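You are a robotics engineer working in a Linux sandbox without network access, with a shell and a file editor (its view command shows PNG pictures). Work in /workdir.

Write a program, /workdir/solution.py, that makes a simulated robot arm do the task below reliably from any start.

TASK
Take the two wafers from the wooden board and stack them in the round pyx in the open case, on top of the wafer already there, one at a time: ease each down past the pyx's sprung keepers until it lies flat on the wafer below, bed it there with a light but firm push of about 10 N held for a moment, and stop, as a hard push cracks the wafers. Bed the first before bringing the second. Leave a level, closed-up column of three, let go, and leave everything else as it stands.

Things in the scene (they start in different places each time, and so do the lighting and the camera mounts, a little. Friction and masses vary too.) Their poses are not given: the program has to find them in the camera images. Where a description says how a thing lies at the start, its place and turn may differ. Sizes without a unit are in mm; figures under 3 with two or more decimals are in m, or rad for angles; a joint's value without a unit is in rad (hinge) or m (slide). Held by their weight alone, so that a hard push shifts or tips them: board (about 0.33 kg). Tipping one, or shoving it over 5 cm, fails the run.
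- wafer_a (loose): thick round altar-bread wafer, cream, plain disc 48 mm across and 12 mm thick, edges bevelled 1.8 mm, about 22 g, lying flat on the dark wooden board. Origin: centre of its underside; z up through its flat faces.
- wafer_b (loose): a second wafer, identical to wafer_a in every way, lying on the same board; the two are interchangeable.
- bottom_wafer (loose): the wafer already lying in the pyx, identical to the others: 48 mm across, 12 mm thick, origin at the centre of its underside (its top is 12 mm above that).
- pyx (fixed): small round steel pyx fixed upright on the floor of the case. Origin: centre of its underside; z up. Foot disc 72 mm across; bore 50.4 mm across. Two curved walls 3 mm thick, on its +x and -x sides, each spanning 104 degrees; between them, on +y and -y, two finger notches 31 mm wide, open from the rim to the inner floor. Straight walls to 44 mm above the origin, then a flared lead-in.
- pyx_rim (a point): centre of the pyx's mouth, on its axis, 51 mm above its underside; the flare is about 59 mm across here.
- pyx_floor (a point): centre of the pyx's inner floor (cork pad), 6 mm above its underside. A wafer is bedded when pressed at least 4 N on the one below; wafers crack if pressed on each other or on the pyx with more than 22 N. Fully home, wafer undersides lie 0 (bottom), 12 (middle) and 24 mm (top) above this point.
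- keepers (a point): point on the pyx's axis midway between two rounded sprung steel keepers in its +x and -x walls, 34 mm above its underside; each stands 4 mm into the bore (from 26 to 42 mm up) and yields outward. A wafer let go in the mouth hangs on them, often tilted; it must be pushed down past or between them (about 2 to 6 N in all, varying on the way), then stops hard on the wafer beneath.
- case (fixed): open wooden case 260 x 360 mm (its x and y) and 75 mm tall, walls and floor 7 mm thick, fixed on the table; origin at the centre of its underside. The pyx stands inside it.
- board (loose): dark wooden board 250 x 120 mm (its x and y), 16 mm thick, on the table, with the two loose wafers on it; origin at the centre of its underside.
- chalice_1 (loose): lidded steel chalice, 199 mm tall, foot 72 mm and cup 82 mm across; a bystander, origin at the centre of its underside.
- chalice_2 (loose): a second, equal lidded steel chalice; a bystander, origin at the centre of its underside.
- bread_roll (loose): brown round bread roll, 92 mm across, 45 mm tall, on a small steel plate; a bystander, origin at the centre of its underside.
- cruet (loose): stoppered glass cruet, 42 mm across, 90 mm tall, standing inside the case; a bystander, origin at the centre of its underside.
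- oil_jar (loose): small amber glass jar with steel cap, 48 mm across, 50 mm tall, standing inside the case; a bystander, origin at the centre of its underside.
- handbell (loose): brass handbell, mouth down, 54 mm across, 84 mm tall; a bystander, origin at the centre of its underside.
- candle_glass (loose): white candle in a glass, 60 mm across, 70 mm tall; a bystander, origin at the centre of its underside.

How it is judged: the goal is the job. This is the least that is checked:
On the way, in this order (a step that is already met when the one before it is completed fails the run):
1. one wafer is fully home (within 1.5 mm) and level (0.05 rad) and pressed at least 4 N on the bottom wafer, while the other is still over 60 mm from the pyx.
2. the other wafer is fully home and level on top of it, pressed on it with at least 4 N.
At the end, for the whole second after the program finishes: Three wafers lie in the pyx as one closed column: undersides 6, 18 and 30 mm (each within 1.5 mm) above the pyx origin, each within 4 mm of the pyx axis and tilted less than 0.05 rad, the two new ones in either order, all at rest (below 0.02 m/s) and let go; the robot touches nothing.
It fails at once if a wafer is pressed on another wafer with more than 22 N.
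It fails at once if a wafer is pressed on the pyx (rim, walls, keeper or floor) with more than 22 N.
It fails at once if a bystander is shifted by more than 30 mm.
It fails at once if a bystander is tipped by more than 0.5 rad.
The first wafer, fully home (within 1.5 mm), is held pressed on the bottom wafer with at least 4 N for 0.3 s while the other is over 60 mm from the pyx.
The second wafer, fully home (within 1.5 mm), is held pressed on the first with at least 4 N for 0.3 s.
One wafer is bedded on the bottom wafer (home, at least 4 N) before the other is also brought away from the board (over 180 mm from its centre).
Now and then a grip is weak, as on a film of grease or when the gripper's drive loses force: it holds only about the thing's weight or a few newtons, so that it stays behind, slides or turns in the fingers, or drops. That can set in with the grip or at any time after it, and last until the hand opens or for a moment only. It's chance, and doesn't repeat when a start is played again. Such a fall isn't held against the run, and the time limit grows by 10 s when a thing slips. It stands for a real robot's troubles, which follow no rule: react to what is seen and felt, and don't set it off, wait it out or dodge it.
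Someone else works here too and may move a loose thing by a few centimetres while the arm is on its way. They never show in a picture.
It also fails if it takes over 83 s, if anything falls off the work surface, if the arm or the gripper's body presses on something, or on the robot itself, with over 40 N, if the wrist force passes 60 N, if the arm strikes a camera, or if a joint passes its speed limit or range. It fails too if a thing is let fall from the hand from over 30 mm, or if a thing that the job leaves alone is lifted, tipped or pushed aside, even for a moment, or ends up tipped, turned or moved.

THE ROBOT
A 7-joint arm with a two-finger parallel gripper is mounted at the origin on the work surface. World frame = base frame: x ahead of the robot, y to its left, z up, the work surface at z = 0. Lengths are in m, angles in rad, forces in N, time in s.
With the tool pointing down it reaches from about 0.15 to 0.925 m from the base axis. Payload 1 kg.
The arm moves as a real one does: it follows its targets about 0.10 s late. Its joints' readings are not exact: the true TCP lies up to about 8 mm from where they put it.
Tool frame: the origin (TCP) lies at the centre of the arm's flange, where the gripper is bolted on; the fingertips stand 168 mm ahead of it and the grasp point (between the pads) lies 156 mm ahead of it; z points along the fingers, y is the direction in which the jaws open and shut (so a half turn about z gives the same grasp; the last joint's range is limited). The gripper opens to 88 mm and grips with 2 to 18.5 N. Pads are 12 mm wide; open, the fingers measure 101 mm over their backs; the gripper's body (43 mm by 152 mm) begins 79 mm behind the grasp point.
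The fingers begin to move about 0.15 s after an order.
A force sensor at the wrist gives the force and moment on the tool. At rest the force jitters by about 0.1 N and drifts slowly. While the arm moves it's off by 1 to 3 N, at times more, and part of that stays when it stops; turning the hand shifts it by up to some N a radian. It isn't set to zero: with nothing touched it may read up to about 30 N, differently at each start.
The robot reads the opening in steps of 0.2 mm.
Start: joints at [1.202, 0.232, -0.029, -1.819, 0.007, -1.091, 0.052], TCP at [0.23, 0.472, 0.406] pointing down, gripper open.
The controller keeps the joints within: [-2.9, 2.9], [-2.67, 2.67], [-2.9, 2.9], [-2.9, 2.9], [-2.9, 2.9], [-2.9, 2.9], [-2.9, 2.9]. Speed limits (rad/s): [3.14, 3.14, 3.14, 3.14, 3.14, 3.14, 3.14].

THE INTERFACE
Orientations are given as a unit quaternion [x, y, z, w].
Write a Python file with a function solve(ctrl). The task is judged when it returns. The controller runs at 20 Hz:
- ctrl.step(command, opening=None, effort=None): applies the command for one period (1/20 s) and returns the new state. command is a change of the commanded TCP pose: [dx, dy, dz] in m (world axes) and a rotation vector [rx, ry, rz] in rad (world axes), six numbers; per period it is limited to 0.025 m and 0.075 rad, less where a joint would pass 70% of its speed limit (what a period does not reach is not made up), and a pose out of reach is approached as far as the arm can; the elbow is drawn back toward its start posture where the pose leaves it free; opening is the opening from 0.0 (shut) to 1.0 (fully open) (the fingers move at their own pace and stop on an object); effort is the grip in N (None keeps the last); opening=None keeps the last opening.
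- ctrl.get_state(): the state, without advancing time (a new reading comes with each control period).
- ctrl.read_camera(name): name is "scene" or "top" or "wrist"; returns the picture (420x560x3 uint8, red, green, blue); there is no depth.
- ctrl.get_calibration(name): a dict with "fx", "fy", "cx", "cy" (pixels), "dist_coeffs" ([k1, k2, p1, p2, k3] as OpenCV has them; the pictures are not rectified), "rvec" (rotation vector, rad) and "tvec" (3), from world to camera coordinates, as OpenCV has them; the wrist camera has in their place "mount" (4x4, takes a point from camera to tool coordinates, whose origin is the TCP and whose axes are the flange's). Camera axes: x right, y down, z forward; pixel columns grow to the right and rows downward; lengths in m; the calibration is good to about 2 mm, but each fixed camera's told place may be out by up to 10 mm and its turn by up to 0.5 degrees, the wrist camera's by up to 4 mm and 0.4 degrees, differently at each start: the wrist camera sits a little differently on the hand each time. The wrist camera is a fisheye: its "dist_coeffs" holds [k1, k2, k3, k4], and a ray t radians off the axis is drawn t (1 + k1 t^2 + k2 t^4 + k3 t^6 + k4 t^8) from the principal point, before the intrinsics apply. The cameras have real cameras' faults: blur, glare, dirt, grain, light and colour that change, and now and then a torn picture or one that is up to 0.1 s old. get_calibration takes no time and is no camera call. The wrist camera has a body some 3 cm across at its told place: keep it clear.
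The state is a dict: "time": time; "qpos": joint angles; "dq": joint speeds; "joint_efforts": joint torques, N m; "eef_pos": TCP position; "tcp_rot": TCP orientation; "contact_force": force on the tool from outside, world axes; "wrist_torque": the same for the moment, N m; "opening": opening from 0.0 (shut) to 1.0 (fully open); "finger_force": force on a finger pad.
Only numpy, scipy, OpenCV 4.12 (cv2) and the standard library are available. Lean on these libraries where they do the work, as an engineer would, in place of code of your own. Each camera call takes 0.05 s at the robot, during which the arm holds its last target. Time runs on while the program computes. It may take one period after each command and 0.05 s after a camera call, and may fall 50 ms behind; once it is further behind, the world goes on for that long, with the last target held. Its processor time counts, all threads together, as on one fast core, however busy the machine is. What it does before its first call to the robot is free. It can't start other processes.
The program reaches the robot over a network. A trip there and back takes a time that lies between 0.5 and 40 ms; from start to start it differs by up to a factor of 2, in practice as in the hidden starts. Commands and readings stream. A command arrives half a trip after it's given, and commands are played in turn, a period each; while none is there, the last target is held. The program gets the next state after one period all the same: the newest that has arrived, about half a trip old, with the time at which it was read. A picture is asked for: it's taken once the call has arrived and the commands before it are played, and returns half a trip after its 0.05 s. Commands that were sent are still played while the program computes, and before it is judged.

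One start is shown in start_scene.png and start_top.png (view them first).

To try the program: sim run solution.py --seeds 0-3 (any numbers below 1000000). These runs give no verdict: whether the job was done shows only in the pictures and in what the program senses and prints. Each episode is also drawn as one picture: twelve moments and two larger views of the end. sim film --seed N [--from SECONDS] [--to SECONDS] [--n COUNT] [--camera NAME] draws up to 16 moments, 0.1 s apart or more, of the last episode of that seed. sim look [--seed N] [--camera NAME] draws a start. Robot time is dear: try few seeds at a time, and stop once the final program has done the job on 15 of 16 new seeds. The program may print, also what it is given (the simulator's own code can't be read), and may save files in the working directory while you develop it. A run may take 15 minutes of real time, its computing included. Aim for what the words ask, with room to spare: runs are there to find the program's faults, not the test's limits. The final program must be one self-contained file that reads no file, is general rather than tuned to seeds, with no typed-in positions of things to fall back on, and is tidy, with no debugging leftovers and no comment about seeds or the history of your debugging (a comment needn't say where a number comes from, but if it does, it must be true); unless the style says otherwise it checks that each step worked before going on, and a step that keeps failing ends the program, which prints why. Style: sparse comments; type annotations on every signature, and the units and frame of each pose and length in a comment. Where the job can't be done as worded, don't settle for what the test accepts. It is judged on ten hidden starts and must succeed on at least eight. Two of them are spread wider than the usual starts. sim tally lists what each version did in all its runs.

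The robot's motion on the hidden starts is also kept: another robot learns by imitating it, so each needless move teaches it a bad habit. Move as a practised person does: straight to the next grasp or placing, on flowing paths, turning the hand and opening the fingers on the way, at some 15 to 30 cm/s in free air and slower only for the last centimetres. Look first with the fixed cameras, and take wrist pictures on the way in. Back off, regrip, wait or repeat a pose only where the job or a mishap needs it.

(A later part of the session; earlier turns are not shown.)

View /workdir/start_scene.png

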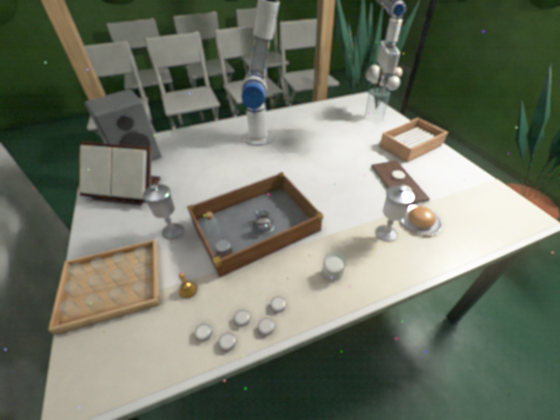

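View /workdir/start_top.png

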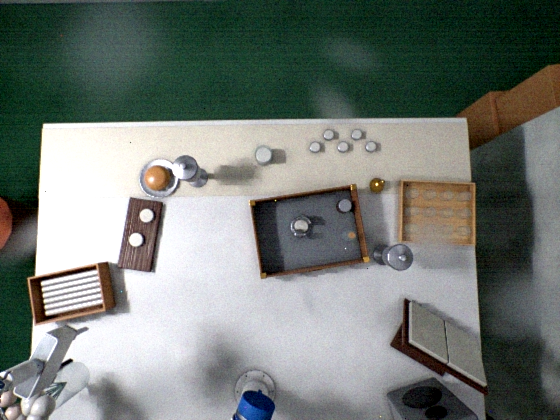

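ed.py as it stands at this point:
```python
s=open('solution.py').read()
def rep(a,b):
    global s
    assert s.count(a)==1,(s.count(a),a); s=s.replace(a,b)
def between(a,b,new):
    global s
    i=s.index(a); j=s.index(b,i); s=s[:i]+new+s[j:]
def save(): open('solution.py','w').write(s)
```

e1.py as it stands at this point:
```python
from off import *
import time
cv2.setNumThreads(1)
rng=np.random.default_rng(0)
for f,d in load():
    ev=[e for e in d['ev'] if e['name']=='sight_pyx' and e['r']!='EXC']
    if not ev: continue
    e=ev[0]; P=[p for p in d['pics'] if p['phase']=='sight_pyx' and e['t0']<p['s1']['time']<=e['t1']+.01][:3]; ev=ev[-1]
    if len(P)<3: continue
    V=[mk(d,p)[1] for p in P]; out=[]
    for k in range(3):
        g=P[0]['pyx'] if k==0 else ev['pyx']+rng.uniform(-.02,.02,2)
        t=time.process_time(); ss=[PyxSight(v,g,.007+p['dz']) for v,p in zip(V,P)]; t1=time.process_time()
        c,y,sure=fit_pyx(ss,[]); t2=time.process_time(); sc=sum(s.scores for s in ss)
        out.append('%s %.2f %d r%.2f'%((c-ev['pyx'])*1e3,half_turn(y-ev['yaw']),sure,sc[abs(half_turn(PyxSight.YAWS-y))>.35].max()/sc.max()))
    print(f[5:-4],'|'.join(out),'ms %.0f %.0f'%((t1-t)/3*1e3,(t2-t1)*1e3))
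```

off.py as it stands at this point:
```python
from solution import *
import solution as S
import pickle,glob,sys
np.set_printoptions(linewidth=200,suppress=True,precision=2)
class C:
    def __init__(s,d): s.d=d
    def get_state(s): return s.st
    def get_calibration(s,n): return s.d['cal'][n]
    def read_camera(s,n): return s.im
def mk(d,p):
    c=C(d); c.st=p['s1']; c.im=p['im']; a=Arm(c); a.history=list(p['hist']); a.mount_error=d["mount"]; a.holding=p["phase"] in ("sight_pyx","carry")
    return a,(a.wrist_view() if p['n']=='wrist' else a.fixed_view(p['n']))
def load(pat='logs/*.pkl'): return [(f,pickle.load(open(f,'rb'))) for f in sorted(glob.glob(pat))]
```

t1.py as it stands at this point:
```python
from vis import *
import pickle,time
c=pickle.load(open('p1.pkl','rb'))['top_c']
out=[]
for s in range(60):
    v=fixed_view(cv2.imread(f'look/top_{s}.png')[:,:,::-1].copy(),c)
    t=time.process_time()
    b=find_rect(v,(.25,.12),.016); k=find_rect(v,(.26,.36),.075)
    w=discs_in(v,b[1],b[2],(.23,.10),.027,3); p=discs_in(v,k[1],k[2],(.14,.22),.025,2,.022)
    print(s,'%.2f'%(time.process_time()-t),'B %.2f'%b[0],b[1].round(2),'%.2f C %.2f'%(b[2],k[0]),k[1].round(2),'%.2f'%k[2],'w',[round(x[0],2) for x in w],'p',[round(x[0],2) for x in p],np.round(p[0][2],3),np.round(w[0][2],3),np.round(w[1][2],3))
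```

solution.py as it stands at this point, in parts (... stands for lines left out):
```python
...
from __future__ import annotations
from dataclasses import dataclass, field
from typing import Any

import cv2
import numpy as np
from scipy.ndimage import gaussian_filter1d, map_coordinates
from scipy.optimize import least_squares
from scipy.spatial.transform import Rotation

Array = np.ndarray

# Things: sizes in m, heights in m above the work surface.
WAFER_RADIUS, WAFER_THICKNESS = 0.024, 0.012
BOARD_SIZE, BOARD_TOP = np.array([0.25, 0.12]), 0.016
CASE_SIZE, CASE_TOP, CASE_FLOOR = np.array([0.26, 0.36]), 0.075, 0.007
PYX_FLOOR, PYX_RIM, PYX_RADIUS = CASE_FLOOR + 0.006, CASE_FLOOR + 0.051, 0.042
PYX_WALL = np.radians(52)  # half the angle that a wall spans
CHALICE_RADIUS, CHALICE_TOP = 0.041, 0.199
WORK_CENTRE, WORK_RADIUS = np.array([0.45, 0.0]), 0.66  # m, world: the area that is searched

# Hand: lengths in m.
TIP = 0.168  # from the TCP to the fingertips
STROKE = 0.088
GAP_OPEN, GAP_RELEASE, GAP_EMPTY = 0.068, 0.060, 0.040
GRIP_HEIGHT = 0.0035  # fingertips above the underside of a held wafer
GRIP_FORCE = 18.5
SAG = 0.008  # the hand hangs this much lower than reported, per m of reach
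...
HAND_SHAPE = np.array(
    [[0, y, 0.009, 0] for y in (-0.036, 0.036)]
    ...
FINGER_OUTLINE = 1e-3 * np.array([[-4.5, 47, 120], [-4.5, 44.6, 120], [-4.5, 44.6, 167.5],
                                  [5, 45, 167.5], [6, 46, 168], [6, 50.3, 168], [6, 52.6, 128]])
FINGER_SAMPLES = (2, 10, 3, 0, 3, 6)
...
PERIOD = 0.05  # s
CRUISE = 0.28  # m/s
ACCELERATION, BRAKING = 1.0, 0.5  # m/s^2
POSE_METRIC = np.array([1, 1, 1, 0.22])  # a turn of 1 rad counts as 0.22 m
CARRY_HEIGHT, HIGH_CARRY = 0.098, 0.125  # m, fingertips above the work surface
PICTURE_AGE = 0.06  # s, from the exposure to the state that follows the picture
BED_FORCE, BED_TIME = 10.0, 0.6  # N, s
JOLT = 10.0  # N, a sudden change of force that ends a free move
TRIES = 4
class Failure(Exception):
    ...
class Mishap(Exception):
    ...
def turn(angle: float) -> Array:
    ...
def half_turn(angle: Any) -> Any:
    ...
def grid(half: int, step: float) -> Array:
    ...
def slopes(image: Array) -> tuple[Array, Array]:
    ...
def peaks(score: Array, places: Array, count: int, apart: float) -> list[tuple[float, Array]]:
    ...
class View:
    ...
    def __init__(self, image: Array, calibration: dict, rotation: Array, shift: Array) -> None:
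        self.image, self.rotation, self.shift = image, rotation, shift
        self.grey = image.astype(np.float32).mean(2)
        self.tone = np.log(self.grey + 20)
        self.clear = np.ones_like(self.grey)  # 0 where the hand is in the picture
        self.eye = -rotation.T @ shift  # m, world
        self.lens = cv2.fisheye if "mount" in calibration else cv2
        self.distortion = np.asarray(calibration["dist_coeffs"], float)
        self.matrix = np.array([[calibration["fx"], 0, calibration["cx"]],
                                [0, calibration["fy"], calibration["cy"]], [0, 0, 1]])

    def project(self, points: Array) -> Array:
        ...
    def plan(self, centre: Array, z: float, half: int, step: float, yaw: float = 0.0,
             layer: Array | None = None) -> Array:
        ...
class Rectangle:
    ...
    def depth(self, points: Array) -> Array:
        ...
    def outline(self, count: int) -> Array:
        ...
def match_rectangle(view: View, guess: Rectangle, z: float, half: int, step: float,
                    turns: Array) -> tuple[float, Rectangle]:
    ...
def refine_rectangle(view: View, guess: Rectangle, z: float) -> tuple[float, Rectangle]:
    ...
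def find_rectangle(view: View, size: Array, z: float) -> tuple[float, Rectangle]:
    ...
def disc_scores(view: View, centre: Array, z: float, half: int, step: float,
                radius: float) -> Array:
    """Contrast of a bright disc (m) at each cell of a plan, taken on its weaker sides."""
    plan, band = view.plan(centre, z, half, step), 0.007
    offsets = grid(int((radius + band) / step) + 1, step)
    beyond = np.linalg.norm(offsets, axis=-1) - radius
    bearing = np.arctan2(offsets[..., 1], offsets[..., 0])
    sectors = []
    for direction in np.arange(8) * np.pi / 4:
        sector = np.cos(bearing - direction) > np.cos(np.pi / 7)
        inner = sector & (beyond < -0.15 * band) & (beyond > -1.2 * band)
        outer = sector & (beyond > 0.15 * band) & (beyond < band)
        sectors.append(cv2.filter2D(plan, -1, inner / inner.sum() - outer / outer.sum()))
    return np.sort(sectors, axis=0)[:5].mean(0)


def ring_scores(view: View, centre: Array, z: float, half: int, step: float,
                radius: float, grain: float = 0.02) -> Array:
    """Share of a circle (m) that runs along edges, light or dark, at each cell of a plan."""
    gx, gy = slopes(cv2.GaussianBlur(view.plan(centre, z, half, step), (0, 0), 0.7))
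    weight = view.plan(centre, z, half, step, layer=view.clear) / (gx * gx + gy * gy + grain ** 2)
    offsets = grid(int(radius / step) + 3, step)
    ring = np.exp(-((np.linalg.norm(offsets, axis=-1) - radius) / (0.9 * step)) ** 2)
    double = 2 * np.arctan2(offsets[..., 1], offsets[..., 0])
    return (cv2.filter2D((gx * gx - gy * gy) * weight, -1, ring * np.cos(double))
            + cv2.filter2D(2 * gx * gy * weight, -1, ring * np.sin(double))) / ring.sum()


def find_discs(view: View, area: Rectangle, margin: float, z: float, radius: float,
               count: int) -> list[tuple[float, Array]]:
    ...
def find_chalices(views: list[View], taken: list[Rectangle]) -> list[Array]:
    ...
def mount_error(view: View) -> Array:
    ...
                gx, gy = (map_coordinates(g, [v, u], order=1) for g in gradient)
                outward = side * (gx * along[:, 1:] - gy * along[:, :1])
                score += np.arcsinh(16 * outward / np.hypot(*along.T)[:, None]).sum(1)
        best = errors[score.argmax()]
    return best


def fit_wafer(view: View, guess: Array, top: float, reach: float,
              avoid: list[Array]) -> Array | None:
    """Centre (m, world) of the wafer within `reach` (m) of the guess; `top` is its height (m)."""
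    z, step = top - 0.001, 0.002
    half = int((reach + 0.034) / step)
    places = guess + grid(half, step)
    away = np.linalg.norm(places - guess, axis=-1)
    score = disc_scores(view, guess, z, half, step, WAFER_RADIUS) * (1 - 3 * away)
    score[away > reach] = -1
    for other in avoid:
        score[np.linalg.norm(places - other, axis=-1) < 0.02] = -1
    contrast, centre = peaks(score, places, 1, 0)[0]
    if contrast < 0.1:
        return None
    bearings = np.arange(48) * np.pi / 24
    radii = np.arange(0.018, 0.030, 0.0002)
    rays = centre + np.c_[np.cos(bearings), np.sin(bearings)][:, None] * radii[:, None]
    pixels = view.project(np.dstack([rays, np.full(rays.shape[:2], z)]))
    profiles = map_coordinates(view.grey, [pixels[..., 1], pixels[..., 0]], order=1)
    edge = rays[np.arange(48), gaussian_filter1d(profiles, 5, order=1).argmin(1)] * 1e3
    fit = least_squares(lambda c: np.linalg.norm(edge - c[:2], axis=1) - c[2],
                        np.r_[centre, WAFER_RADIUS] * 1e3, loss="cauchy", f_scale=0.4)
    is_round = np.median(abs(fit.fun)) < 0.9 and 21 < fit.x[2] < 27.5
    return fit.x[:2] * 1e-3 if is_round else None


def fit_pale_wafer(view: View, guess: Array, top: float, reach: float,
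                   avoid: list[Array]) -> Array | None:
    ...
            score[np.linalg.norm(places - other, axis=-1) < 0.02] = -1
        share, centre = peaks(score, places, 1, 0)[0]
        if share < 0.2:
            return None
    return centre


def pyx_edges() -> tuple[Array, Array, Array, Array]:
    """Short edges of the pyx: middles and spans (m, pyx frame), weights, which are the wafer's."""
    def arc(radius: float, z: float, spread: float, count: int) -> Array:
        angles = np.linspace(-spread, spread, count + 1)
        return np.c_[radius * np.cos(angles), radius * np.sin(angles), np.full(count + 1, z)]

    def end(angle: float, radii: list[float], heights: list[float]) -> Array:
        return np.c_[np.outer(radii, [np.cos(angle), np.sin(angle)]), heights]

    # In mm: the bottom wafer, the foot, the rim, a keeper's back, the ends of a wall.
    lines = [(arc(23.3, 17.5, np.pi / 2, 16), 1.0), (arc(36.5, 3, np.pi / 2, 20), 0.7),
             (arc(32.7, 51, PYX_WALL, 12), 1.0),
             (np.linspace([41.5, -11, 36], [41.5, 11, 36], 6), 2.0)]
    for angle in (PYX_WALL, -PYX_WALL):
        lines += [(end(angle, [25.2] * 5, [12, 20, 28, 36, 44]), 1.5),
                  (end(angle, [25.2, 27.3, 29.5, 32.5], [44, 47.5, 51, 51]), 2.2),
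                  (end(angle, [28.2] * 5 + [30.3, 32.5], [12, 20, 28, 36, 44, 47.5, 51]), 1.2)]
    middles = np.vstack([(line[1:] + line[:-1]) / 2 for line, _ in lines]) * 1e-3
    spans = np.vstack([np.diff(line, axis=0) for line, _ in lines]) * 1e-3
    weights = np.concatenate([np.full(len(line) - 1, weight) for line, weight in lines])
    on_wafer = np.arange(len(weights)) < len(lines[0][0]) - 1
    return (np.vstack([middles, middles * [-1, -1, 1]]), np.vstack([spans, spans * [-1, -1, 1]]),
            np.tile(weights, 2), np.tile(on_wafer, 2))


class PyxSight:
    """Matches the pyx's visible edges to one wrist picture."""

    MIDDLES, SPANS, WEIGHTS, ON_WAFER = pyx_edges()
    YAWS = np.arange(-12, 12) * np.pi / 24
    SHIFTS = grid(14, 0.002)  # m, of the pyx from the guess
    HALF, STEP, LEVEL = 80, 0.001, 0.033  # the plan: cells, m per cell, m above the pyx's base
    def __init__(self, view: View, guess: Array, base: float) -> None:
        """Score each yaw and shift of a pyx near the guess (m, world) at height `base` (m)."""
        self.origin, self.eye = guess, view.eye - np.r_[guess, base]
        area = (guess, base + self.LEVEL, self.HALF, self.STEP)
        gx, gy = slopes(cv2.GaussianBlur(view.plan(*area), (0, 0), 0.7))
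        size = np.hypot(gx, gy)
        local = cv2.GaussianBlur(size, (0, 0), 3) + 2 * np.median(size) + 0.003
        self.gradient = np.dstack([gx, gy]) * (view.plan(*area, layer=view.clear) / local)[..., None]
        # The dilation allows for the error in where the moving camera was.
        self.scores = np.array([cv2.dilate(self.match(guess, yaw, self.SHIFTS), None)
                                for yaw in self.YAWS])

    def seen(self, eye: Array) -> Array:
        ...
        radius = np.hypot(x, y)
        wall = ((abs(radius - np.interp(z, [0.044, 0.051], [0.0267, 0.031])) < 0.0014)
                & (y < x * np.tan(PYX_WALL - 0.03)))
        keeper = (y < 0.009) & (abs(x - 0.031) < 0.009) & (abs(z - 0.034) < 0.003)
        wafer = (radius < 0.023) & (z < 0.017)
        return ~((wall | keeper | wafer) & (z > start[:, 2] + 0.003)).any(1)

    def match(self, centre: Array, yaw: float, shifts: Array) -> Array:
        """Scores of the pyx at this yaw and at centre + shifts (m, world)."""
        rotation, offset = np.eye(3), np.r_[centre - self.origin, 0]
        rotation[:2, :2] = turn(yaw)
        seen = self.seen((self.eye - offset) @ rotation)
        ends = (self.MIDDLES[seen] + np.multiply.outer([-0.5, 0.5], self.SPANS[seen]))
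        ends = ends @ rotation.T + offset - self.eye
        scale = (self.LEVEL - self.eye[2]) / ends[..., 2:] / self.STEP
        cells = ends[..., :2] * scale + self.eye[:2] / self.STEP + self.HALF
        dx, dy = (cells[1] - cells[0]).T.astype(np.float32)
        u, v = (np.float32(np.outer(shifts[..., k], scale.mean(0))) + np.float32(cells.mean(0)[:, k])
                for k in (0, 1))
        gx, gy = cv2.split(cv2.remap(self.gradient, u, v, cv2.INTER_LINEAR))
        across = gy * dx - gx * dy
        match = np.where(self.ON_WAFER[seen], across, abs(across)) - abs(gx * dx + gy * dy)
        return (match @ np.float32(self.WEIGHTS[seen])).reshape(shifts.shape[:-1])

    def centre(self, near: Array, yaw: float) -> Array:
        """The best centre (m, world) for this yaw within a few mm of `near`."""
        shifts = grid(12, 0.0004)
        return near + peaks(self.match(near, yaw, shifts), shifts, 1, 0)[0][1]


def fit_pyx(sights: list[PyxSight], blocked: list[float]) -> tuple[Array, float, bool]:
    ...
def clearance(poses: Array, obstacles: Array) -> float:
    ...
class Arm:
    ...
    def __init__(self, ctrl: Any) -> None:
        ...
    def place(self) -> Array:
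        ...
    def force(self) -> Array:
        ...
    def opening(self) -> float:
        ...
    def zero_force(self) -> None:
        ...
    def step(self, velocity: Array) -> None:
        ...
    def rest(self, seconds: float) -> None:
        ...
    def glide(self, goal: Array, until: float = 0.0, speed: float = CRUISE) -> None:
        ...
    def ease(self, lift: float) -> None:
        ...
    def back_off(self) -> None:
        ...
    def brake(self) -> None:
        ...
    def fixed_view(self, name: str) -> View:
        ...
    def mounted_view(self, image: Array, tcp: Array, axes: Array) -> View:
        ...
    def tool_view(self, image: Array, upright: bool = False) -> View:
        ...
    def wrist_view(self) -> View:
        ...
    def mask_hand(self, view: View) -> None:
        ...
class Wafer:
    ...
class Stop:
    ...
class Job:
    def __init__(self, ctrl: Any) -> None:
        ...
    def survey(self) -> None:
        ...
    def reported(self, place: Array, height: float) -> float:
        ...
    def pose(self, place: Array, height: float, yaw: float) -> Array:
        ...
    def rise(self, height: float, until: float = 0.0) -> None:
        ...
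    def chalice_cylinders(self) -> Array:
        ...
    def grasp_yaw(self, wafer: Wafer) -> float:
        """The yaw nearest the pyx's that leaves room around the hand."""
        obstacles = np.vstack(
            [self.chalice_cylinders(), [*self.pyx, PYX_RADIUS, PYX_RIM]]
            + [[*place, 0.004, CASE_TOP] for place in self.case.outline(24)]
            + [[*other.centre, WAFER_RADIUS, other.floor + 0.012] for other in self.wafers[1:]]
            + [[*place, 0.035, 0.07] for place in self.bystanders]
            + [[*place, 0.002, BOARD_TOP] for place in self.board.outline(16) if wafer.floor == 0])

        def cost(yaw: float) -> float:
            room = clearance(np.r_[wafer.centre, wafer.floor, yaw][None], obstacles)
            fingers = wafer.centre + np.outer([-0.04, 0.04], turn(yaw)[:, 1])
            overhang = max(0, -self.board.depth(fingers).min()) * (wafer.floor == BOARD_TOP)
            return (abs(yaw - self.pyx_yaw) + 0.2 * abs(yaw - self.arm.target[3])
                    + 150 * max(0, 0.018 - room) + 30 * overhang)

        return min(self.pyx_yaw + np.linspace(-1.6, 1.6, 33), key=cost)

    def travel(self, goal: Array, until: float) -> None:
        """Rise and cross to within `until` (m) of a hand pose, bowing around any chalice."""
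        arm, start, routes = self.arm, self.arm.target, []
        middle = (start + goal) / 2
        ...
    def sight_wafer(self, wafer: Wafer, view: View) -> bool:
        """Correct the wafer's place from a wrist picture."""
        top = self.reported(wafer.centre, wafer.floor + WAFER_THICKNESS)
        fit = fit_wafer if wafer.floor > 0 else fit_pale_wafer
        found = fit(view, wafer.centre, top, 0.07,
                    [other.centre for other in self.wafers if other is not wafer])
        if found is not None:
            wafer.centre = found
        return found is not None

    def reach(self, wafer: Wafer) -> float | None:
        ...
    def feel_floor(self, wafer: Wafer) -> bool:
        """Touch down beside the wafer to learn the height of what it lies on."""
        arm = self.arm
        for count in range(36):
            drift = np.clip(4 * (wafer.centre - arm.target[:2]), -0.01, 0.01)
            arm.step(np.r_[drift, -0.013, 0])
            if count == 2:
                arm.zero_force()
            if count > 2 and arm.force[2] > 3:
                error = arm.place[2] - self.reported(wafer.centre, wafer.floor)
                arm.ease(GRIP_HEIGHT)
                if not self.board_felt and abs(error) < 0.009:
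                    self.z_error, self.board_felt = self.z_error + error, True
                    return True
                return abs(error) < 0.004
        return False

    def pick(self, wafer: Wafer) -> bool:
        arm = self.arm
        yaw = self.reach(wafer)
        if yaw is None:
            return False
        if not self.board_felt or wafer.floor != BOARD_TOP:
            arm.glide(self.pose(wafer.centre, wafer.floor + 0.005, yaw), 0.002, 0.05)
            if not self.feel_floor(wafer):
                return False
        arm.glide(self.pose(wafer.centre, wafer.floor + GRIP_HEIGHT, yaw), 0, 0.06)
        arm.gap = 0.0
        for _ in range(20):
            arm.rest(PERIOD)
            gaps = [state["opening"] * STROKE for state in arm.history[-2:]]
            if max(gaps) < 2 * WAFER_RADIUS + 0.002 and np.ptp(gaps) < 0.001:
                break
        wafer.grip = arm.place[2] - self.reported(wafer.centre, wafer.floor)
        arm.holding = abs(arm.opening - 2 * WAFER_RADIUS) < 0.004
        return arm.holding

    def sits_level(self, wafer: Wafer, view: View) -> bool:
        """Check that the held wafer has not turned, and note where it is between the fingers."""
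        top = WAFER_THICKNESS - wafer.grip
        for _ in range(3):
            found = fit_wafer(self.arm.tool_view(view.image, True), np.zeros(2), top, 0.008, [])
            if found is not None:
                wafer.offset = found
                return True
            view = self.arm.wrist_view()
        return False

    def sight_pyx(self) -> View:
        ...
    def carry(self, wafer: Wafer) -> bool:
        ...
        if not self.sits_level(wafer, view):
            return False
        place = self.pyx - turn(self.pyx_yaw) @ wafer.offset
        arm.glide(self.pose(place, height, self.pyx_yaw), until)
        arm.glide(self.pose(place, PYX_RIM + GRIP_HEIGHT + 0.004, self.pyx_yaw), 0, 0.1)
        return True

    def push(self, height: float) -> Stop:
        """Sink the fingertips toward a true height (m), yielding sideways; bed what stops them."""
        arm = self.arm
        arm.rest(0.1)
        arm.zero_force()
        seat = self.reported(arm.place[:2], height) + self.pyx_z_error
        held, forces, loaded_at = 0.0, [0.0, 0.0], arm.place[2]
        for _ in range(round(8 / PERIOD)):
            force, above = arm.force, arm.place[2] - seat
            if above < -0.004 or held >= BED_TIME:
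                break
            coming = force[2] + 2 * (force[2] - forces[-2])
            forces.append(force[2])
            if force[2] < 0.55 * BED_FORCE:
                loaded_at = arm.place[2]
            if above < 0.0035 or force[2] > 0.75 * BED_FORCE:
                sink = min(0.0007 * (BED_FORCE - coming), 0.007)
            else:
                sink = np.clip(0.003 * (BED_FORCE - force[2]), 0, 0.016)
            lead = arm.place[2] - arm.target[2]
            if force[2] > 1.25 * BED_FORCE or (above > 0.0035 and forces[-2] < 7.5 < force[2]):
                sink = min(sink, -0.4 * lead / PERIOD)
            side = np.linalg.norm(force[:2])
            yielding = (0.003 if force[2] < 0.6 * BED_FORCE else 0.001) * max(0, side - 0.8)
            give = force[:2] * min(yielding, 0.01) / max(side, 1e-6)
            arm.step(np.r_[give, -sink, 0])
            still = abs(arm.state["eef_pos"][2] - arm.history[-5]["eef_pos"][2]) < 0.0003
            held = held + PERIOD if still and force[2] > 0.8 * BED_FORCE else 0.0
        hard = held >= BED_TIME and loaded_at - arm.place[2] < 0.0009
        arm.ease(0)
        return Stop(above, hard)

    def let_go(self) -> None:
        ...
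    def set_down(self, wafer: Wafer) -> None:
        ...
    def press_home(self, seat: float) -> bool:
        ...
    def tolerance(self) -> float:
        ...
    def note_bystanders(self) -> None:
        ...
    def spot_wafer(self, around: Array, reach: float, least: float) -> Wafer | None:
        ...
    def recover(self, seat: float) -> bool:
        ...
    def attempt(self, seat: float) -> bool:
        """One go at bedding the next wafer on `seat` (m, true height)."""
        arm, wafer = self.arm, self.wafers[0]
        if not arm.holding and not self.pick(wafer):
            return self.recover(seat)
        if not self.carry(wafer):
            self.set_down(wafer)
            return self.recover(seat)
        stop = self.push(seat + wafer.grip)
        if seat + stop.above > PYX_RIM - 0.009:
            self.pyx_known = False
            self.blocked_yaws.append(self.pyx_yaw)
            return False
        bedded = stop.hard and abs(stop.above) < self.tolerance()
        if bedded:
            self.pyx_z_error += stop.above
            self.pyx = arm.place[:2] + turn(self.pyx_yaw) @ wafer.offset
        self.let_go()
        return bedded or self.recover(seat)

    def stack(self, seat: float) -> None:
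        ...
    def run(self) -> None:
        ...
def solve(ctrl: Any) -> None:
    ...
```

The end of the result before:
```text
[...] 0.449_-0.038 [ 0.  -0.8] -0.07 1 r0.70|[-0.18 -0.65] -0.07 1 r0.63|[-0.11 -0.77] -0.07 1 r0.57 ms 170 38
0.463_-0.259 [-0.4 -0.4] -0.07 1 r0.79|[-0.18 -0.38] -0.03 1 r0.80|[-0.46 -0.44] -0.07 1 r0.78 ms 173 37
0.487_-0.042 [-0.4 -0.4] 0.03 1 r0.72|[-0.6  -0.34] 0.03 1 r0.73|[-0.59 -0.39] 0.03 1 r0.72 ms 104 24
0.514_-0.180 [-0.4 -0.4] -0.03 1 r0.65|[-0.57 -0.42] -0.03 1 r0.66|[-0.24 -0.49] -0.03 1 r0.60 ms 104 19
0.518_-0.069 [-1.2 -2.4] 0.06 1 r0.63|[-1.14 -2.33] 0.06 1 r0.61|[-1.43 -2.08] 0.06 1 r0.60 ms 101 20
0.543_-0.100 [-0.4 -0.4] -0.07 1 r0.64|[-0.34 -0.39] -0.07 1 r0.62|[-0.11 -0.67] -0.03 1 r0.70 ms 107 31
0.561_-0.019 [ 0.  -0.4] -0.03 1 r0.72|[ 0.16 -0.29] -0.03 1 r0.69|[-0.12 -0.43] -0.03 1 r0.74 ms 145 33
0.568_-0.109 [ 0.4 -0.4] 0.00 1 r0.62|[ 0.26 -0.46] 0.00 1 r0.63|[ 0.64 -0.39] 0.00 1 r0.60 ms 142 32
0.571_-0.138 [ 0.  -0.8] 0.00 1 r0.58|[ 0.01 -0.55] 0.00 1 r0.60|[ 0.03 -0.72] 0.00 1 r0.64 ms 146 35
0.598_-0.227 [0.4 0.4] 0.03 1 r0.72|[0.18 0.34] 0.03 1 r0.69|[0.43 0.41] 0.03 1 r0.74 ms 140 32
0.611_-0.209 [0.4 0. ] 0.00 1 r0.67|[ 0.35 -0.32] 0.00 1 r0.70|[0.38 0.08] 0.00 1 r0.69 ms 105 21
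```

```bash
cd /workdir; python3 - <<'E'
from ed import *
between("        self.gradient = np.dstack","        # The dilation",'''        gain = view.plan(*area, layer=view.clear) / local
        # One plan per direction of an edge, stacked: how well the picture runs that way.
        along = np.float32(np.arange(self.DIRECTIONS) * 2 * np.pi / self.DIRECTIONS)[:, None, None]
        cos, sin = np.cos(along), np.sin(along)
        across, lengthwise = (gy * cos - gx * sin) * gain, abs(gx * cos + gy * sin) * gain
        self.responses = np.vstack([*(abs(across) - lengthwise), *(across - lengthwise)])
''')
rep("    SHIFTS = grid(14, 0.002)","    DIRECTIONS = 32\n    SHIFTS = grid(14, 0.002)")
between("        dx, dy = (cells[1]","    def centre(",'''        dx, dy = (cells[1] - cells[0]).T
        plans = np.round(np.arctan2(dy, dx) / (2 * np.pi) * self.DIRECTIONS) % self.DIRECTIONS
        rows = (plans + self.DIRECTIONS * self.ON_WAFER[seen]) * (2 * self.HALF + 1)
        u, v = (np.float32(np.clip(cells.mean(0)[:, k] + np.outer(ticks, scale.mean(0)),
                                   0, 2 * self.HALF))
                for k, ticks in enumerate((shifts[0, :, 0], shifts[:, 0, 1])))
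        found = cv2.remap(self.responses, np.tile(u, (len(v), 1)),
                          np.repeat(v + np.float32(rows), len(u), 0), cv2.INTER_LINEAR)
        return (found @ np.float32(self.WEIGHTS[seen] * np.hypot(dx, dy))).reshape(len(v), len(u))

''')
rep("at centre + shifts (m, world).","at centre + a grid of shifts (m, world).")
rep("HALF, STEP, LEVEL = 80,","HALF, STEP, LEVEL = 75,")
save()
E
OMP_NUM_THREADS=1 python3 e1.py; cat > e8.py <<'E'
from off import *
import cProfile
cv2.setNumThreads(1)
f,d=load()[-1]; p=[p for p in d['pics'] if p['phase']=='sight_pyx'][0]
def go():
    for i in range(10): v=mk(d,p)[1]; PyxSight(v,p['pyx'],.01); fit_wafer(v,p['pyx'],.03,.07,[])
cProfile.run('go()',sort='cumtime')
E
OMP_NUM_THREADS=1 python3 e8.py | head -36
```

```text
-0.0876_0.6038_drop [-1.  -0.7] 0.00 1 r0.65|[-0.92 -1.21] -0.03 1 r0.70|[-0.76 -1.34] -0.03 1 r0.67 ms 79 15
-0.0923_0.5869_drop [0.1 0. ] -0.00 1 r0.64|[0.13 0.11] -0.00 1 r0.63|[ 0.27 -0.02] -0.00 1 r0.55 ms 77 15
-0.0996_0.5906_drop [0.4 0.3] -0.00 1 r0.64|[0.14 0.2 ] -0.00 1 r0.61|[0.23 0.11] -0.00 1 r0.60 ms 78 15
-0.1066_0.5949_drop [0.2 0.4] 0.00 1 r0.74|[-0.1   0.14] 0.00 1 r0.76|[-0.01  0.23] 0.00 1 r0.74 ms 90 26
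-0.1151_0.5924_drop [0.1 0. ] 0.00 1 r0.76|[0.13 0.06] 0.00 1 r0.73|[-0.01 -0.29] 0.00 1 r0.78 ms 78 15
0.445_-0.119 [-0.4 -0.8] -0.03 1 r0.67|[-0.47 -0.63] -0.03 1 r0.72|[-0.38 -0.91] -0.07 1 r0.66 ms 85 15
0.449_-0.038 [ 0.  -0.8] -0.07 1 r0.68|[-0.18 -0.65] -0.07 1 r0.63|[-0.11 -0.77] -0.07 1 r0.56 ms 79 15
0.463_-0.259 [-0.4 -0.4] -0.03 1 r0.78|[-0.18 -0.38] -0.03 1 r0.80|[-0.46 -0.44] -0.03 1 r0.78 ms 76 14
0.487_-0.042 [-0.4 -0.4] 0.03 1 r0.72|[-0.2  -0.34] 0.03 1 r0.72|[-0.59 -0.39] 0.03 1 r0.72 ms 76 14
0.514_-0.180 [-0.4 -0.4] -0.03 1 r0.65|[-0.57 -0.42] -0.03 1 r0.66|[-0.24 -0.49] -0.03 1 r0.59 ms 76 14
0.518_-0.069 [-1.2 -2.4] 0.06 1 r0.61|[-1.54 -1.93] 0.06 1 r0.59|[-1.43 -2.48] 0.10 1 r0.71 ms 79 14
0.543_-0.100 [-0.4 -0.4] -0.07 1 r0.64|[-0.34 -0.39] -0.07 1 r0.62|[-0.11 -0.67] -0.03 1 r0.72 ms 76 14
0.561_-0.019 [ 0.  -0.4] -0.03 1 r0.72|[-0.24 -0.69] -0.07 1 r0.69|[-0.12 -0.43] -0.07 1 r0.74 ms 80 15
0.568_-0.109 [0.4 0. ] 0.00 1 r0.61|[ 0.26 -0.46] 0.00 1 r0.59|[ 0.24 -0.39] 0.00 1 r0.58 ms 78 14
0.571_-0.138 [ 0.  -0.4] 0.00 1 r0.60|[ 0.01 -0.55] 0.00 1 r0.59|[ 0.03 -0.72] 0.00 1 r0.63 ms 79 15
0.598_-0.227 [0.  0.4] 0.03 1 r0.72|[0.18 0.34] 0.03 1 r0.68|[0.03 0.41] 0.03 1 r0.74 ms 80 15
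0.611_-0.209 [0.4 0.4] 0.03 1 r0.67|[0.35 0.08] 0.03 1 r0.70|[0.38 0.08] 0.03 1 r0.71 ms 79 15
         90560 function calls (90412 primitive calls) in 1.783 seconds

   Ordered by: cumulative time

   ncalls  tottime  percall  cumtime  percall filename:lineno(function)
        1    0.004    0.004    1.783    1.783 {built-in method builtins.exec}
        1    0.000    0.000    1.780    1.780 <string>:1(<module>)
        1    0.010    0.010    1.780    1.780 e8.py:5(go)
       10    0.096    0.010    0.858    0.086 solution.py:332(__init__)
       10    0.006    0.001    0.750    0.075 solution.py:254(fit_wafer)
      240    0.084    0.000    0.677    0.003 solution.py:361(match)
       10    0.012    0.001    0.584    0.058 solution.py:181(disc_scores)
       80    0.544    0.007    0.544    0.007 {filter2D}
      270    0.403    0.001    0.403    0.001 {remap}
       10    0.000    0.000    0.162    0.016 off.py:10(mk)
       10    0.002    0.000    0.160    0.016 solution.py:515(wrist_view)
       20    0.001    0.000    0.146    0.007 solution.py:501(mounted_view)
       20    0.012    0.001    0.146    0.007 solution.py:101(__init__)
       10    0.000    0.000    0.128    0.013 _util.py:684(inner)
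       10    0.001    0.000    0.127    0.013 least_squares.py:266(least_squares)
      990    0.002    0.000    0.126    0.000 {method 'mean' of 'numpy.ndarray' objects}
     1010    0.020    0.000    0.126    0.000 _methods.py:117(_mean)
     3010    0.118    0.000    0.118    0.000 {method 'reduce' of 'numpy.ufunc' objects}
       10    0.000    0.000    0.115    0.011 trf.py:113(trf)
       10    0.006    0.001    0.114    0.011 trf.py:415(trf_no_bounds)
       10    0.003    0.000    0.080    0.008 solution.py:528(mask_hand)
       10    0.000    0.000    0.071    0.007 solution.py:509(tool_view)
      240    0.044    0.000    0.068    0.000 solution.py:349(seen)
      720    0.011    0.000    0.049    0.000 solution.py:373(<genexpr>)
      100    0.000    0.000    0.044    0.000 _differentiable_functions.py:739(jac)
      100    0.004    0.000    0.042    0.000 _numdiff.py:278(approx_derivative)
      100    0.001    0.000    0.042    0.000 _differentiable_functions.py:702(_update_jac)
       90    0.001    0.000    0.040    0.000 _differentiable_functions.py:438(__call__)
       30    0.002    0.000    0.032    0.001 solution.py:119(plan)
      480    0.032    0.000    0.032    0.000 {method 'repeat' of 'numpy.ndarray' objects}
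      830    0.029    0.000    0.029    0.000 {method 'astype' of 'numpy.ndarray' objects}
Traceback (most recent call last):
  File "/workdir/e8.py", line 7, in <module>
    cProfile.run('go()',sort='cumtime')
    ~~~~~~~~~~~~^^^^^^^^^^^^^^^^^^^^^^^
BrokenPipeError: [Errno 32] Broken pipe
```

```bash
cd /workdir; python3 - <<'E'
from ed import *
rep("self.grey = image.astype(np.float32).mean(2)","self.grey = cv2.transform(np.float32(image), np.full((1, 3), 1 / 3))")
rep("cv2.filter2D(plan, -1, inner / inner.sum() - outer / outer.sum())","cv2.filter2D(plan, -1, np.float32(inner / inner.sum() - outer / outer.sum()))")
rep("ring = np.exp(-((np.linalg.norm(offsets, axis=-1) - radius) / (0.9 * step)) ** 2)\n    double = 2 * np.arctan2(offsets[..., 1], offsets[..., 0])","ring = np.float32(np.exp(-((np.linalg.norm(offsets, axis=-1) - radius) / (0.9 * step)) ** 2))\n    double = np.float32(2 * np.arctan2(offsets[..., 1], offsets[..., 0]))")
between("def fit_wafer(","def pyx_edges",'''def fit_wafer(view: View, guess: Array, floor: float, reach: float, avoid: list[Array],
              pale: bool = False) -> Array | None:
    """Centre (m, world) of the wafer within `reach` (m) of the guess whose underside is at the
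    height `floor` (m). On a pale ground only its shaded edge shows."""
    z, step = floor + WAFER_THICKNESS - 0.001, 0.002 if pale else 0.003
    half = int((reach + 0.034) / step)
    places = guess + grid(half, step)
    away = np.linalg.norm(places - guess, axis=-1)
    area = (view, guess, z, half, step, WAFER_RADIUS)
    score = (ring_scores(*area, 0.008) / 2 if pale else disc_scores(*area)) * (1 - 3 * away)
    score[away > reach] = -1
    for other in avoid:
        score[np.linalg.norm(places - other, axis=-1) < 0.02] = -1
    strength, centre = peaks(score, places, 1, 0)[0]
    if strength < 0.1:
        return None
    bearings = np.arange(48) * np.pi / 24
    radii = np.arange(0.017, 0.031, 0.0002)
    rays = centre + np.c_[np.cos(bearings), np.sin(bearings)][:, None] * radii[:, None]
    pixels = view.project(np.dstack([rays, np.full(rays.shape[:2], z)]))
    profiles = map_coordinates(view.grey, [pixels[..., 1], pixels[..., 0]], order=1)
    edge = rays[np.arange(48), gaussian_filter1d(profiles, 5, order=1).argmin(1)] * 1e3  # mm
    fit = least_squares(lambda c: np.linalg.norm(edge - c[:2], axis=1) - c[2],
                        np.r_[centre, WAFER_RADIUS] * 1e3, loss="cauchy", f_scale=0.4, ftol=1e-4)
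    if np.median(abs(fit.fun)) < 0.9 and 20.5 < fit.x[2] < 27.5:
        return fit.x[:2] * 1e-3
    return centre if pale else None


''')
rep('''        top = self.reported(wafer.centre, wafer.floor + WAFER_THICKNESS)
        fit = fit_wafer if wafer.floor > 0 else fit_pale_wafer
        found = fit(view, wafer.centre, top, 0.07,
                    [other.centre for other in self.wafers if other is not wafer])
''','''        others = [other.centre for other in self.wafers if other is not wafer]
        found = fit_wafer(view, wafer.centre, self.reported(wafer.centre, wafer.floor), 0.07,
                          others, pale=wafer.floor == 0)
''')
rep("        top = WAFER_THICKNESS - wafer.grip\n","")
rep("found = fit_wafer(self.arm.tool_view(view.image, True), np.zeros(2), top, 0.008, [])","in_hand = self.arm.tool_view(view.image, upright=True)\n            found = fit_wafer(in_hand, np.zeros(2), -wafer.grip, 0.009, [])")
rep("np.float32(rows), len(u), 0), cv2.INTER_LINEAR)","np.float32(rows), len(u), 0), sampling)")
rep("def match(self, centre: Array, yaw: float, shifts: Array) -> Array:","def match(self, centre: Array, yaw: float, shifts: Array,\n              sampling: int = cv2.INTER_LINEAR) -> Array:")
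rep("""np.array([cv2.dilate(self.match(guess, yaw, self.SHIFTS), None)
                                for yaw in self.YAWS])""","""np.array([
            cv2.dilate(self.match(guess, yaw, self.SHIFTS, cv2.INTER_NEAREST), None)
            for yaw in self.YAWS])""")
rep("DIRECTIONS = 32","DIRECTIONS = 24")
# strays: creep down from above the board's height; the board is a solid obstacle
rep("""            arm.glide(self.pose(wafer.centre, wafer.floor + 0.005, yaw), 0.002, 0.05)
            if not self""","""            if wafer.floor == BOARD_TOP:
                arm.glide(self.pose(wafer.centre, BOARD_TOP + 0.005, yaw), 0.002, 0.05)
            if not self""")
rep("for count in range(36):","for count in range(48):")
rep("""
            + [[*place, 0.002, BOARD_TOP] for place in self.board.outline(16) if wafer.floor == 0])""",")")
between("            overhang = max(0,","        return min(self.pyx_yaw","""            on_board = self.board.depth(fingers)
            astride = -on_board.min() if wafer.floor == BOARD_TOP else 4 * (on_board.max() + 0.02)
            return (abs(yaw - self.pyx_yaw) + 0.2 * abs(yaw - self.arm.target[3])
                    + 150 * max(0, 0.018 - room) + 30 * max(0, astride))

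""")
# stop at once when the rim is in the way
rep("def push(self, height: float) -> Stop:","def push(self, height: float, mouth: float = np.inf) -> Stop:")
rep('''bed what stops them."""''','''bed what stops them.
        A stop more than `mouth` (m) above that height is the rim, and is not pressed on."""''')
rep("if above < -0.004 or held >= BED_TIME:","if above < -0.004 or held >= BED_TIME or (above > mouth and force[2] > 7):")
rep("""        stop = self.push(seat + wafer.grip)
        if seat + stop.above > PYX_RIM - 0.009:""","""        mouth = PYX_RIM - 0.009 - seat
        stop = self.push(seat + wafer.grip, mouth)
        if stop.above > mouth:""")
save()
E
OMP_NUM_THREADS=1 python3 e1.py;OMP_NUM_THREADS=1 python3 e8.py 2>/dev/null | head -20
cat > e9.py <<'E'
from off import *
for f,d in load():
    for e in d['ev']:
        if e['name']!='pick' or e['r'] is not True: continue
        P=[p for p in d['pics'] if p['phase']=='pick' and e['t0']<p['s1']['time']<=e['t1']]
        o=[]
        for p in P:
            w,fl=p['w'][0]; r=fit_wafer(mk(d,p)[1],w,fl+p['dz'],.07,[x[0] for x in p['w'][1:]],fl==0); o.append(None if r is None else ((r-e['place'][:2])*1e3).round(1).tolist())
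        print(f[5:-4],fl,((P[0]['w'][0][0]-e['place'][:2])*1e3).round(),o)
E
python3 e9.py
```

```text
-0.0876_0.6038_drop [-1.  -0.7] 0.00 1 r0.67|[-0.92 -1.21] -0.03 1 r0.67|[-0.76 -0.94] -0.03 1 r0.67 ms 83 30
-0.0923_0.5869_drop [0.1 0.4] -0.00 1 r0.65|[0.53 0.11] -0.00 1 r0.63|[ 0.27 -0.02] -0.00 1 r0.57 ms 62 14
-0.0996_0.5906_drop [0.4 0.3] 0.03 1 r0.64|[0.14 0.2 ] -0.00 1 r0.60|[0.23 0.11] -0.00 1 r0.58 ms 49 14
-0.1066_0.5949_drop [0.2 0.4] 0.00 1 r0.74|[-0.1   0.14] 0.00 1 r0.76|[-0.01  0.23] 0.00 1 r0.76 ms 48 14
-0.1151_0.5924_drop [0.1 0. ] 0.00 1 r0.77|[0.13 0.06] 0.00 1 r0.71|[-0.01 -0.29] 0.00 1 r0.78 ms 46 14
0.445_-0.119 [-0.4 -0.4] -0.03 1 r0.67|[-0.47 -1.03] -0.07 1 r0.71|[-0.38 -0.91] -0.07 1 r0.70 ms 48 15
0.449_-0.038 [ 0.  -1.2] -0.07 1 r0.72|[-0.18 -0.65] -0.07 1 r0.65|[-0.11 -0.77] -0.07 1 r0.56 ms 50 14
0.463_-0.259 [-0.4 -0.8] -0.07 1 r0.80|[-0.58 -0.38] -0.07 1 r0.81|[-0.46 -0.44] -0.07 1 r0.78 ms 49 14
0.487_-0.042 [-0.4 -0.4] 0.03 1 r0.72|[-0.2  -0.34] 0.03 1 r0.74|[-0.59 -0.39] 0.03 1 r0.75 ms 48 14
0.514_-0.180 [-0.4 -0.4] -0.03 1 r0.67|[-0.57 -0.42] -0.03 1 r0.66|[-0.24 -0.49] -0.03 1 r0.59 ms 49 14
0.518_-0.069 [-1.2 -2.4] 0.06 1 r0.60|[-1.54 -1.93] 0.06 1 r0.61|[-1.43 -2.08] 0.10 1 r0.69 ms 48 14
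0.543_-0.100 [ 0.  -0.4] -0.03 1 r0.64|[ 0.06 -0.39] -0.03 1 r0.62|[-0.11 -0.67] -0.03 1 r0.69 ms 51 14
0.561_-0.019 [ 0.  -0.4] -0.03 1 r0.72|[ 0.16 -0.29] -0.03 1 r0.71|[ 0.28 -0.43] -0.03 1 r0.75 ms 47 14
0.568_-0.109 [0.4 0. ] 0.00 1 r0.58|[ 0.26 -0.46] 0.00 1 r0.62|[ 0.24 -0.39] 0.00 1 r0.60 ms 48 14
0.571_-0.138 [ 0.  -0.4] 0.00 1 r0.59|[-0.39 -0.55] 0.00 1 r0.60|[ 0.03 -0.32] 0.00 1 r0.66 ms 46 16
0.598_-0.227 [0. 0.] 0.00 1 r0.73|[0.58 0.74] 0.03 1 r0.73|[0.03 0.41] 0.03 1 r0.75 ms 51 14
0.611_-0.209 [0.4 0. ] 0.00 1 r0.65|[ 0.35 -0.32] 0.00 1 r0.68|[ 0.38 -0.32] 0.00 1 r0.67 ms 49 14
         101610 function calls (101432 primitive calls) in 1.214 seconds

   Ordered by: cumulative time

   ncalls  tottime  percall  cumtime  percall filename:lineno(function)
        1    0.004    0.004    1.214    1.214 {built-in method builtins.exec}
        1    0.000    0.000    1.210    1.210 <string>:1(<module>)
        1    0.007    0.007    1.210    1.210 e8.py:5(go)
       10    0.005    0.000    0.570    0.057 solution.py:254(fit_wafer)
       10    0.062    0.006    0.560    0.056 solution.py:317(__init__)
      240    0.069    0.000    0.422    0.002 solution.py:347(match)
       10    0.011    0.001    0.386    0.039 solution.py:181(disc_scores)
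       80    0.357    0.004    0.357    0.004 {filter2D}
      270    0.182    0.001    0.182    0.001 {remap}
       10    0.000    0.000    0.151    0.015 _util.py:684(inner)
       10    0.001    0.000    0.151    0.015 least_squares.py:266(least_squares)
       10    0.000    0.000    0.138    0.014 trf.py:113(trf)
       10    0.007    0.001    0.138    0.014 trf.py:415(trf_no_bounds)
       10    0.000    0.000    0.073    0.007 off.py:10(mk)
       10    0.002    0.000    0.071    0.007 solution.py:502(wrist_view)
-0.0876_0.6038_drop 0.016 [-12.  14.] [[-0.8, 2.3], [0.3, -0.1], [-0.0, -0.1]]
-0.0876_0.6038_drop 0.0 [ -4. -16.] [[-3.2, -0.5], [-3.5, -0.1], [-3.4, -0.7], [-3.5, -0.6]]
-0.0876_0.6038_drop 0.016 [-1.  1.] [[1.0, -0.8], [0.4, -0.5], [0.2, -0.3]]
-0.0923_0.5869_drop 0.016 [-9. -2.] [[-0.7, 2.1], [0.0, 0.1], [-0.0, -0.1]]
-0.0923_0.5869_drop 0.0 [4. 3.] [[-2.7, 2.4], [-2.2, 1.3], [-1.6, 1.4]]
-0.0923_0.5869_drop 0.016 [-1.  1.] [[-0.4, -2.2], [0.4, 0.0], [0.4, 0.1]]
-0.0996_0.5906_drop 0.016 [-12.   7.] [[-0.9, 0.0], [-0.3, -0.0], [-0.0, -0.1]]
-0.0996_0.5906_drop 0.0 [ 5. -3.] [[0.9, 0.0], [-0.1, -0.3], [0.2, 0.3]]
-0.0996_0.5906_drop 0.016 [ 1. -1.] [[1.3, -1.3], [-0.4, -0.5], [0.1, -0.3]]
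-0.0996_0.5906_drop 0.007 [ 2. -0.] [[0.5, -0.5], [-0.1, -0.1], [0.0, -0.2]]
-0.1066_0.5949_drop 0.016 [ 1. -2.] [[0.3, -0.1], [-0.3, -0.0], [-0.0, -0.0]]
-0.1066_0.5949_drop 0.016 [ 1. -0.] [[1.0, -1.7], [-0.3, -0.5], [-0.2, -0.2]]
-0.1066_0.5949_drop 0.016 [ 2. -2.] [[0.9, -2.0], [0.4, -0.1], [0.1, 0.1]]
-0.1066_0.5949_drop 0.0 [ 3. -0.] [[0.3, -1.3], [0.4, -0.9], [0.1, -1.0]]
-0.1151_0.5924_drop 0.016 [ 0. -2.] [[-1.2, 1.2], [0.1, -0.2], [-0.0, -0.1]]
-0.1151_0.5924_drop 0.0 [0. 0.] [[-2.5, -2.9], [-3.1, -2.3], [-3.4, -3.4], [-4.1, -2.6], [-3.8, -2.6], [-2.7, -2.3]]
-0.1151_0.5924_drop 0.016 [ 1. -0.] [[0.5, -1.1], [-0.0, -0.6], [-0.2, -0.2]]
0.445_-0.119 0.016 [8. 7.] [[0.1, -0.4], [0.2, -0.3], [0.8, 0.6]]
0.445_-0.119 0.016 [7. 7.] [[0.6, -1.5], [0.1, -0.2], [0.5, -0.0]]
0.449_-0.038 0.016 [-10.  15.] [[-0.2, -0.3], [0.3, -0.2], [1.2, -0.2]]
0.449_-0.038 0.016 [-10.  18.] [[0.4, -0.6], [0.3, 0.1], [0.2, 0.1]]
0.463_-0.259 0.016 [11.  9.] [[-0.6, 1.8], [0.3, -0.1]]
0.463_-0.259 0.016 [10. 10.] [[1.2, 0.5], [0.4, 0.3]]
0.487_-0.042 0.016 [0. 2.] [[0.6, -0.3], [0.2, -0.2]]
0.487_-0.042 0.016 [-0.  3.] [[0.1, -3.5], [0.0, -0.4]]
0.514_-0.180 0.016 [-4. -1.] [[0.6, -0.0], [0.3, -0.2]]
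0.514_-0.180 0.016 [-6.  1.] [[0.6, -2.3], [0.4, 0.2]]
0.518_-0.069 0.016 [-2.  6.] [[-0.0, 0.4], [0.3, -0.3]]
0.518_-0.069 0.016 [-3.  5.] [[0.8, -0.3], [0.4, 0.2]]
0.543_-0.100 0.016 [-1. -0.] [[0.0, 0.0], [0.3, -0.2]]
0.543_-0.100 0.016 [-3.  1.] [[1.3, -0.4], [0.3, 0.1]]
0.561_-0.019 0.016 [-6.  3.] [[0.2, -0.0], [0.3, -0.1]]
0.561_-0.019 0.016 [-7.  1.] [[0.5, -3.8], [-0.1, -0.2]]
0.568_-0.109 0.016 [-6. -2.] [[0.7, 1.1], [0.4, -0.3]]
0.568_-0.109 0.016 [-8.  1.] [[1.4, -0.8], [0.2, 0.1]]
0.571_-0.138 0.016 [-12.   3.] [[-0.8, 1.1], [0.3, -0.2]]
0.571_-0.138 0.016 [-15.   5.] [[0.8, -2.1], [0.3, -0.4]]
0.598_-0.227 0.016 [-1. -3.] [[0.0, 0.3], [0.3, -0.2], [0.8, 0.6]]
0.598_-0.227 0.016 [-0. -1.] [[0.8, -0.8], [0.3, -0.0], [0.6, 0.4]]
0.611_-0.209 0.016 [6. 6.] [[0.3, 0.8], [0.2, -0.3], [0.8, 0.6]]
0.611_-0.209 0.016 [6. 5.] [[0.6, 0.3], [0.4, 0.2], [0.0, 1.2]]
```

```bash
cd /workdir; python3 - <<'E'
from ed import *
between("    sectors = []\n","def ring_scores",'''    sectors = np.cos(bearing - np.arange(8)[:, None, None] * np.pi / 4) > np.cos(np.pi / 7)
    inner = sectors & (beyond < -0.15 * band) & (beyond > -1.2 * band)
    outer = sectors & (beyond > 0.15 * band) & (beyond < band)
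    kernels = inner / inner.sum((1, 2), keepdims=True) - outer / outer.sum((1, 2), keepdims=True)
    contrast = fftconvolve(np.broadcast_to(plan, (8, *plan.shape)), np.float32(kernels), "same",
                           axes=(1, 2))
    return np.sort(contrast, axis=0)[:5].mean(0)


''')
rep("from scipy.spatial","from scipy.signal import fftconvolve\nfrom scipy.spatial")
save()
E
OMP_NUM_THREADS=1 python3 e8.py 2>/dev/null | grep -E "fit_wafer|disc_sc"
cat > e10.py <<'E'
from off import *
L=load(); c=L[0][1]['cal']['top']; R=[]
for s in range(60):
    v=View(cv2.imread(f'look/top_{s}.png')[:,:,::-1].copy(),c,Rotation.from_rotvec(c['rvec']).as_matrix(),c['tvec'])
    sc,k=find_rectangle(v,CASE_SIZE,CASE_TOP); sb,b=find_rectangle(v,BOARD_SIZE,BOARD_TOP); P=k.centre+grid(110,.002); ok=k.depth(P)>.068
    D=disc_scores(v,k.centre,.025,110,.002,.022); r1=ring_scores(v,k.centre,.025,110,.002,.022); r2=ring_scores(v,k.centre,.03,110,.002,.035)
    o=[]
    for S_ in (D,D+.3*r1,D+.3*r2,D+.3*(r1+r2)):
        p=peaks(np.where(ok,S_,-1),P,2,.025); o+=[p[0][0],p[1][0]]
    R.append([s,sc,sb,k.depth(p[0][1])]+o)
R=np.array(R); print(R[np.argsort(R[:,4]-R[:,5])][:8]); print(R.min(0),R.max(0))
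for f,d in L:
    o=[]
    for e in d['ev']:
        if e['name']=='carry' and e['r'] is True:
            p=[p for p in d['pics'] if p['s1']['time']<e['t1']][-1]; a,v=mk(d,p); u=a.tool_view(v.image,True)
            ol=S.least_squares; res=[]
            def ls(*a,**k): r=ol(*a,**k); res.append(r); return r
            S.least_squares=ls; r=fit_wafer(u,np.zeros(2),-.0035,.009,[]); S.least_squares=ol
            o.append((disc_scores(u,np.zeros(2),.0075,14,.003,.024)[11:18,11:18].max().round(2),np.median(abs(res[0].fun)).round(2),res[0].x.round(1)))
    print(f[5:-4],[(float(a),float(b),c.tolist()) for a,b,c in o])
E
python3 e10.py
```

```text
       10    0.007    0.001    0.358    0.036 solution.py:255(fit_wafer)
       10    0.004    0.000    0.062    0.006 solution.py:182(disc_scores)
[[ 1.    1.26  1.94  0.12  0.1   0.05  0.18  0.13  0.22  0.11  0.29  0.16]
 [ 6.    1.25  1.98  0.11  0.17  0.07  0.36  0.14  0.3   0.14  0.49  0.21]
 [ 9.    1.    1.89  0.11  0.2   0.07  0.4   0.17  0.34  0.12  0.53  0.17]
 [25.    1.28  1.94  0.1   0.23  0.07  0.42  0.14  0.33  0.13  0.53  0.17]
 [16.    0.98  1.96  0.12  0.23  0.06  0.41  0.13  0.32  0.12  0.5   0.18]
 [49.    1.15  1.99  0.13  0.28  0.09  0.46  0.18  0.4   0.13  0.57  0.24]
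 [52.    1.23  1.91  0.1   0.24  0.05  0.43  0.14  0.4   0.19  0.57  0.22]
 [38.    1.12  1.91  0.1   0.29  0.1   0.48  0.17  0.38  0.12  0.57  0.18]]
[0.   0.7  1.11 0.09 0.1  0.03 0.18 0.09 0.22 0.07 0.29 0.1 ] [59.    1.5   1.99  0.13  0.66  0.16  0.92  0.25  0.77  0.21  1.03  0.28]
-0.0876_0.6038_drop [(0.4699999988079071, 0.28, [-3.5, 0.9, 24.1]), (0.47999998927116394, 0.5, [-1.5, -0.3, 24.4])]
-0.0923_0.5869_drop [(0.25999999046325684, 0.86, [-1.1, 0.5, 23.5])]
-0.0996_0.5906_drop [(0.5, 0.25, [-0.8, 0.6, 23.6]), (0.3100000023841858, 0.16, [0.6, 0.5, 23.3])]
-0.1066_0.5949_drop [(0.4399999976158142, 0.28, [0.1, 1.0, 23.3]), (0.6399999856948853, 0.22, [-0.4, 0.6, 23.4])]
-0.1151_0.5924_drop [(0.4699999988079071, 0.23, [-5.2, 0.5, 24.1])]
0.445_-0.119 []
0.449_-0.038 []
0.463_-0.259 [(0.5400000214576721, 0.23, [0.7, 0.7, 23.7]), (0.6200000047683716, 0.62, [2.1, 0.4, 23.9])]
0.487_-0.042 [(0.47999998927116394, 0.47, [1.3, 0.4, 23.5]), (0.6100000143051147, 0.27, [-0.0, 0.5, 23.3])]
0.514_-0.180 [(0.6100000143051147, 0.28, [0.5, 1.0, 23.8]), (0.6299999952316284, 0.2, [0.8, 1.0, 23.6])]
0.518_-0.069 [(0.4000000059604645, 0.21, [0.0, 0.9, 23.6]), (0.5099999904632568, 0.25, [0.6, 1.0, 23.2])]
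0.543_-0.100 [(0.4699999988079071, 0.25, [-0.1, 0.6, 23.6]), (0.6299999952316284, 0.29, [0.2, 0.5, 23.4])]
0.561_-0.019 [(0.550000011920929, 0.24, [0.4, 0.8, 23.7]), (0.6100000143051147, 0.29, [0.3, 0.7, 23.6])]
0.568_-0.109 [(0.3799999952316284, 0.25, [0.9, 0.6, 23.2]), (0.5899999737739563, 0.28, [0.5, 0.5, 23.0])]
0.571_-0.138 [(0.38999998569488525, 0.5, [0.8, 1.0, 23.3]), (0.49000000953674316, 0.29, [0.7, 0.7, 23.8])]
0.598_-0.227 []
0.611_-0.209 []
```

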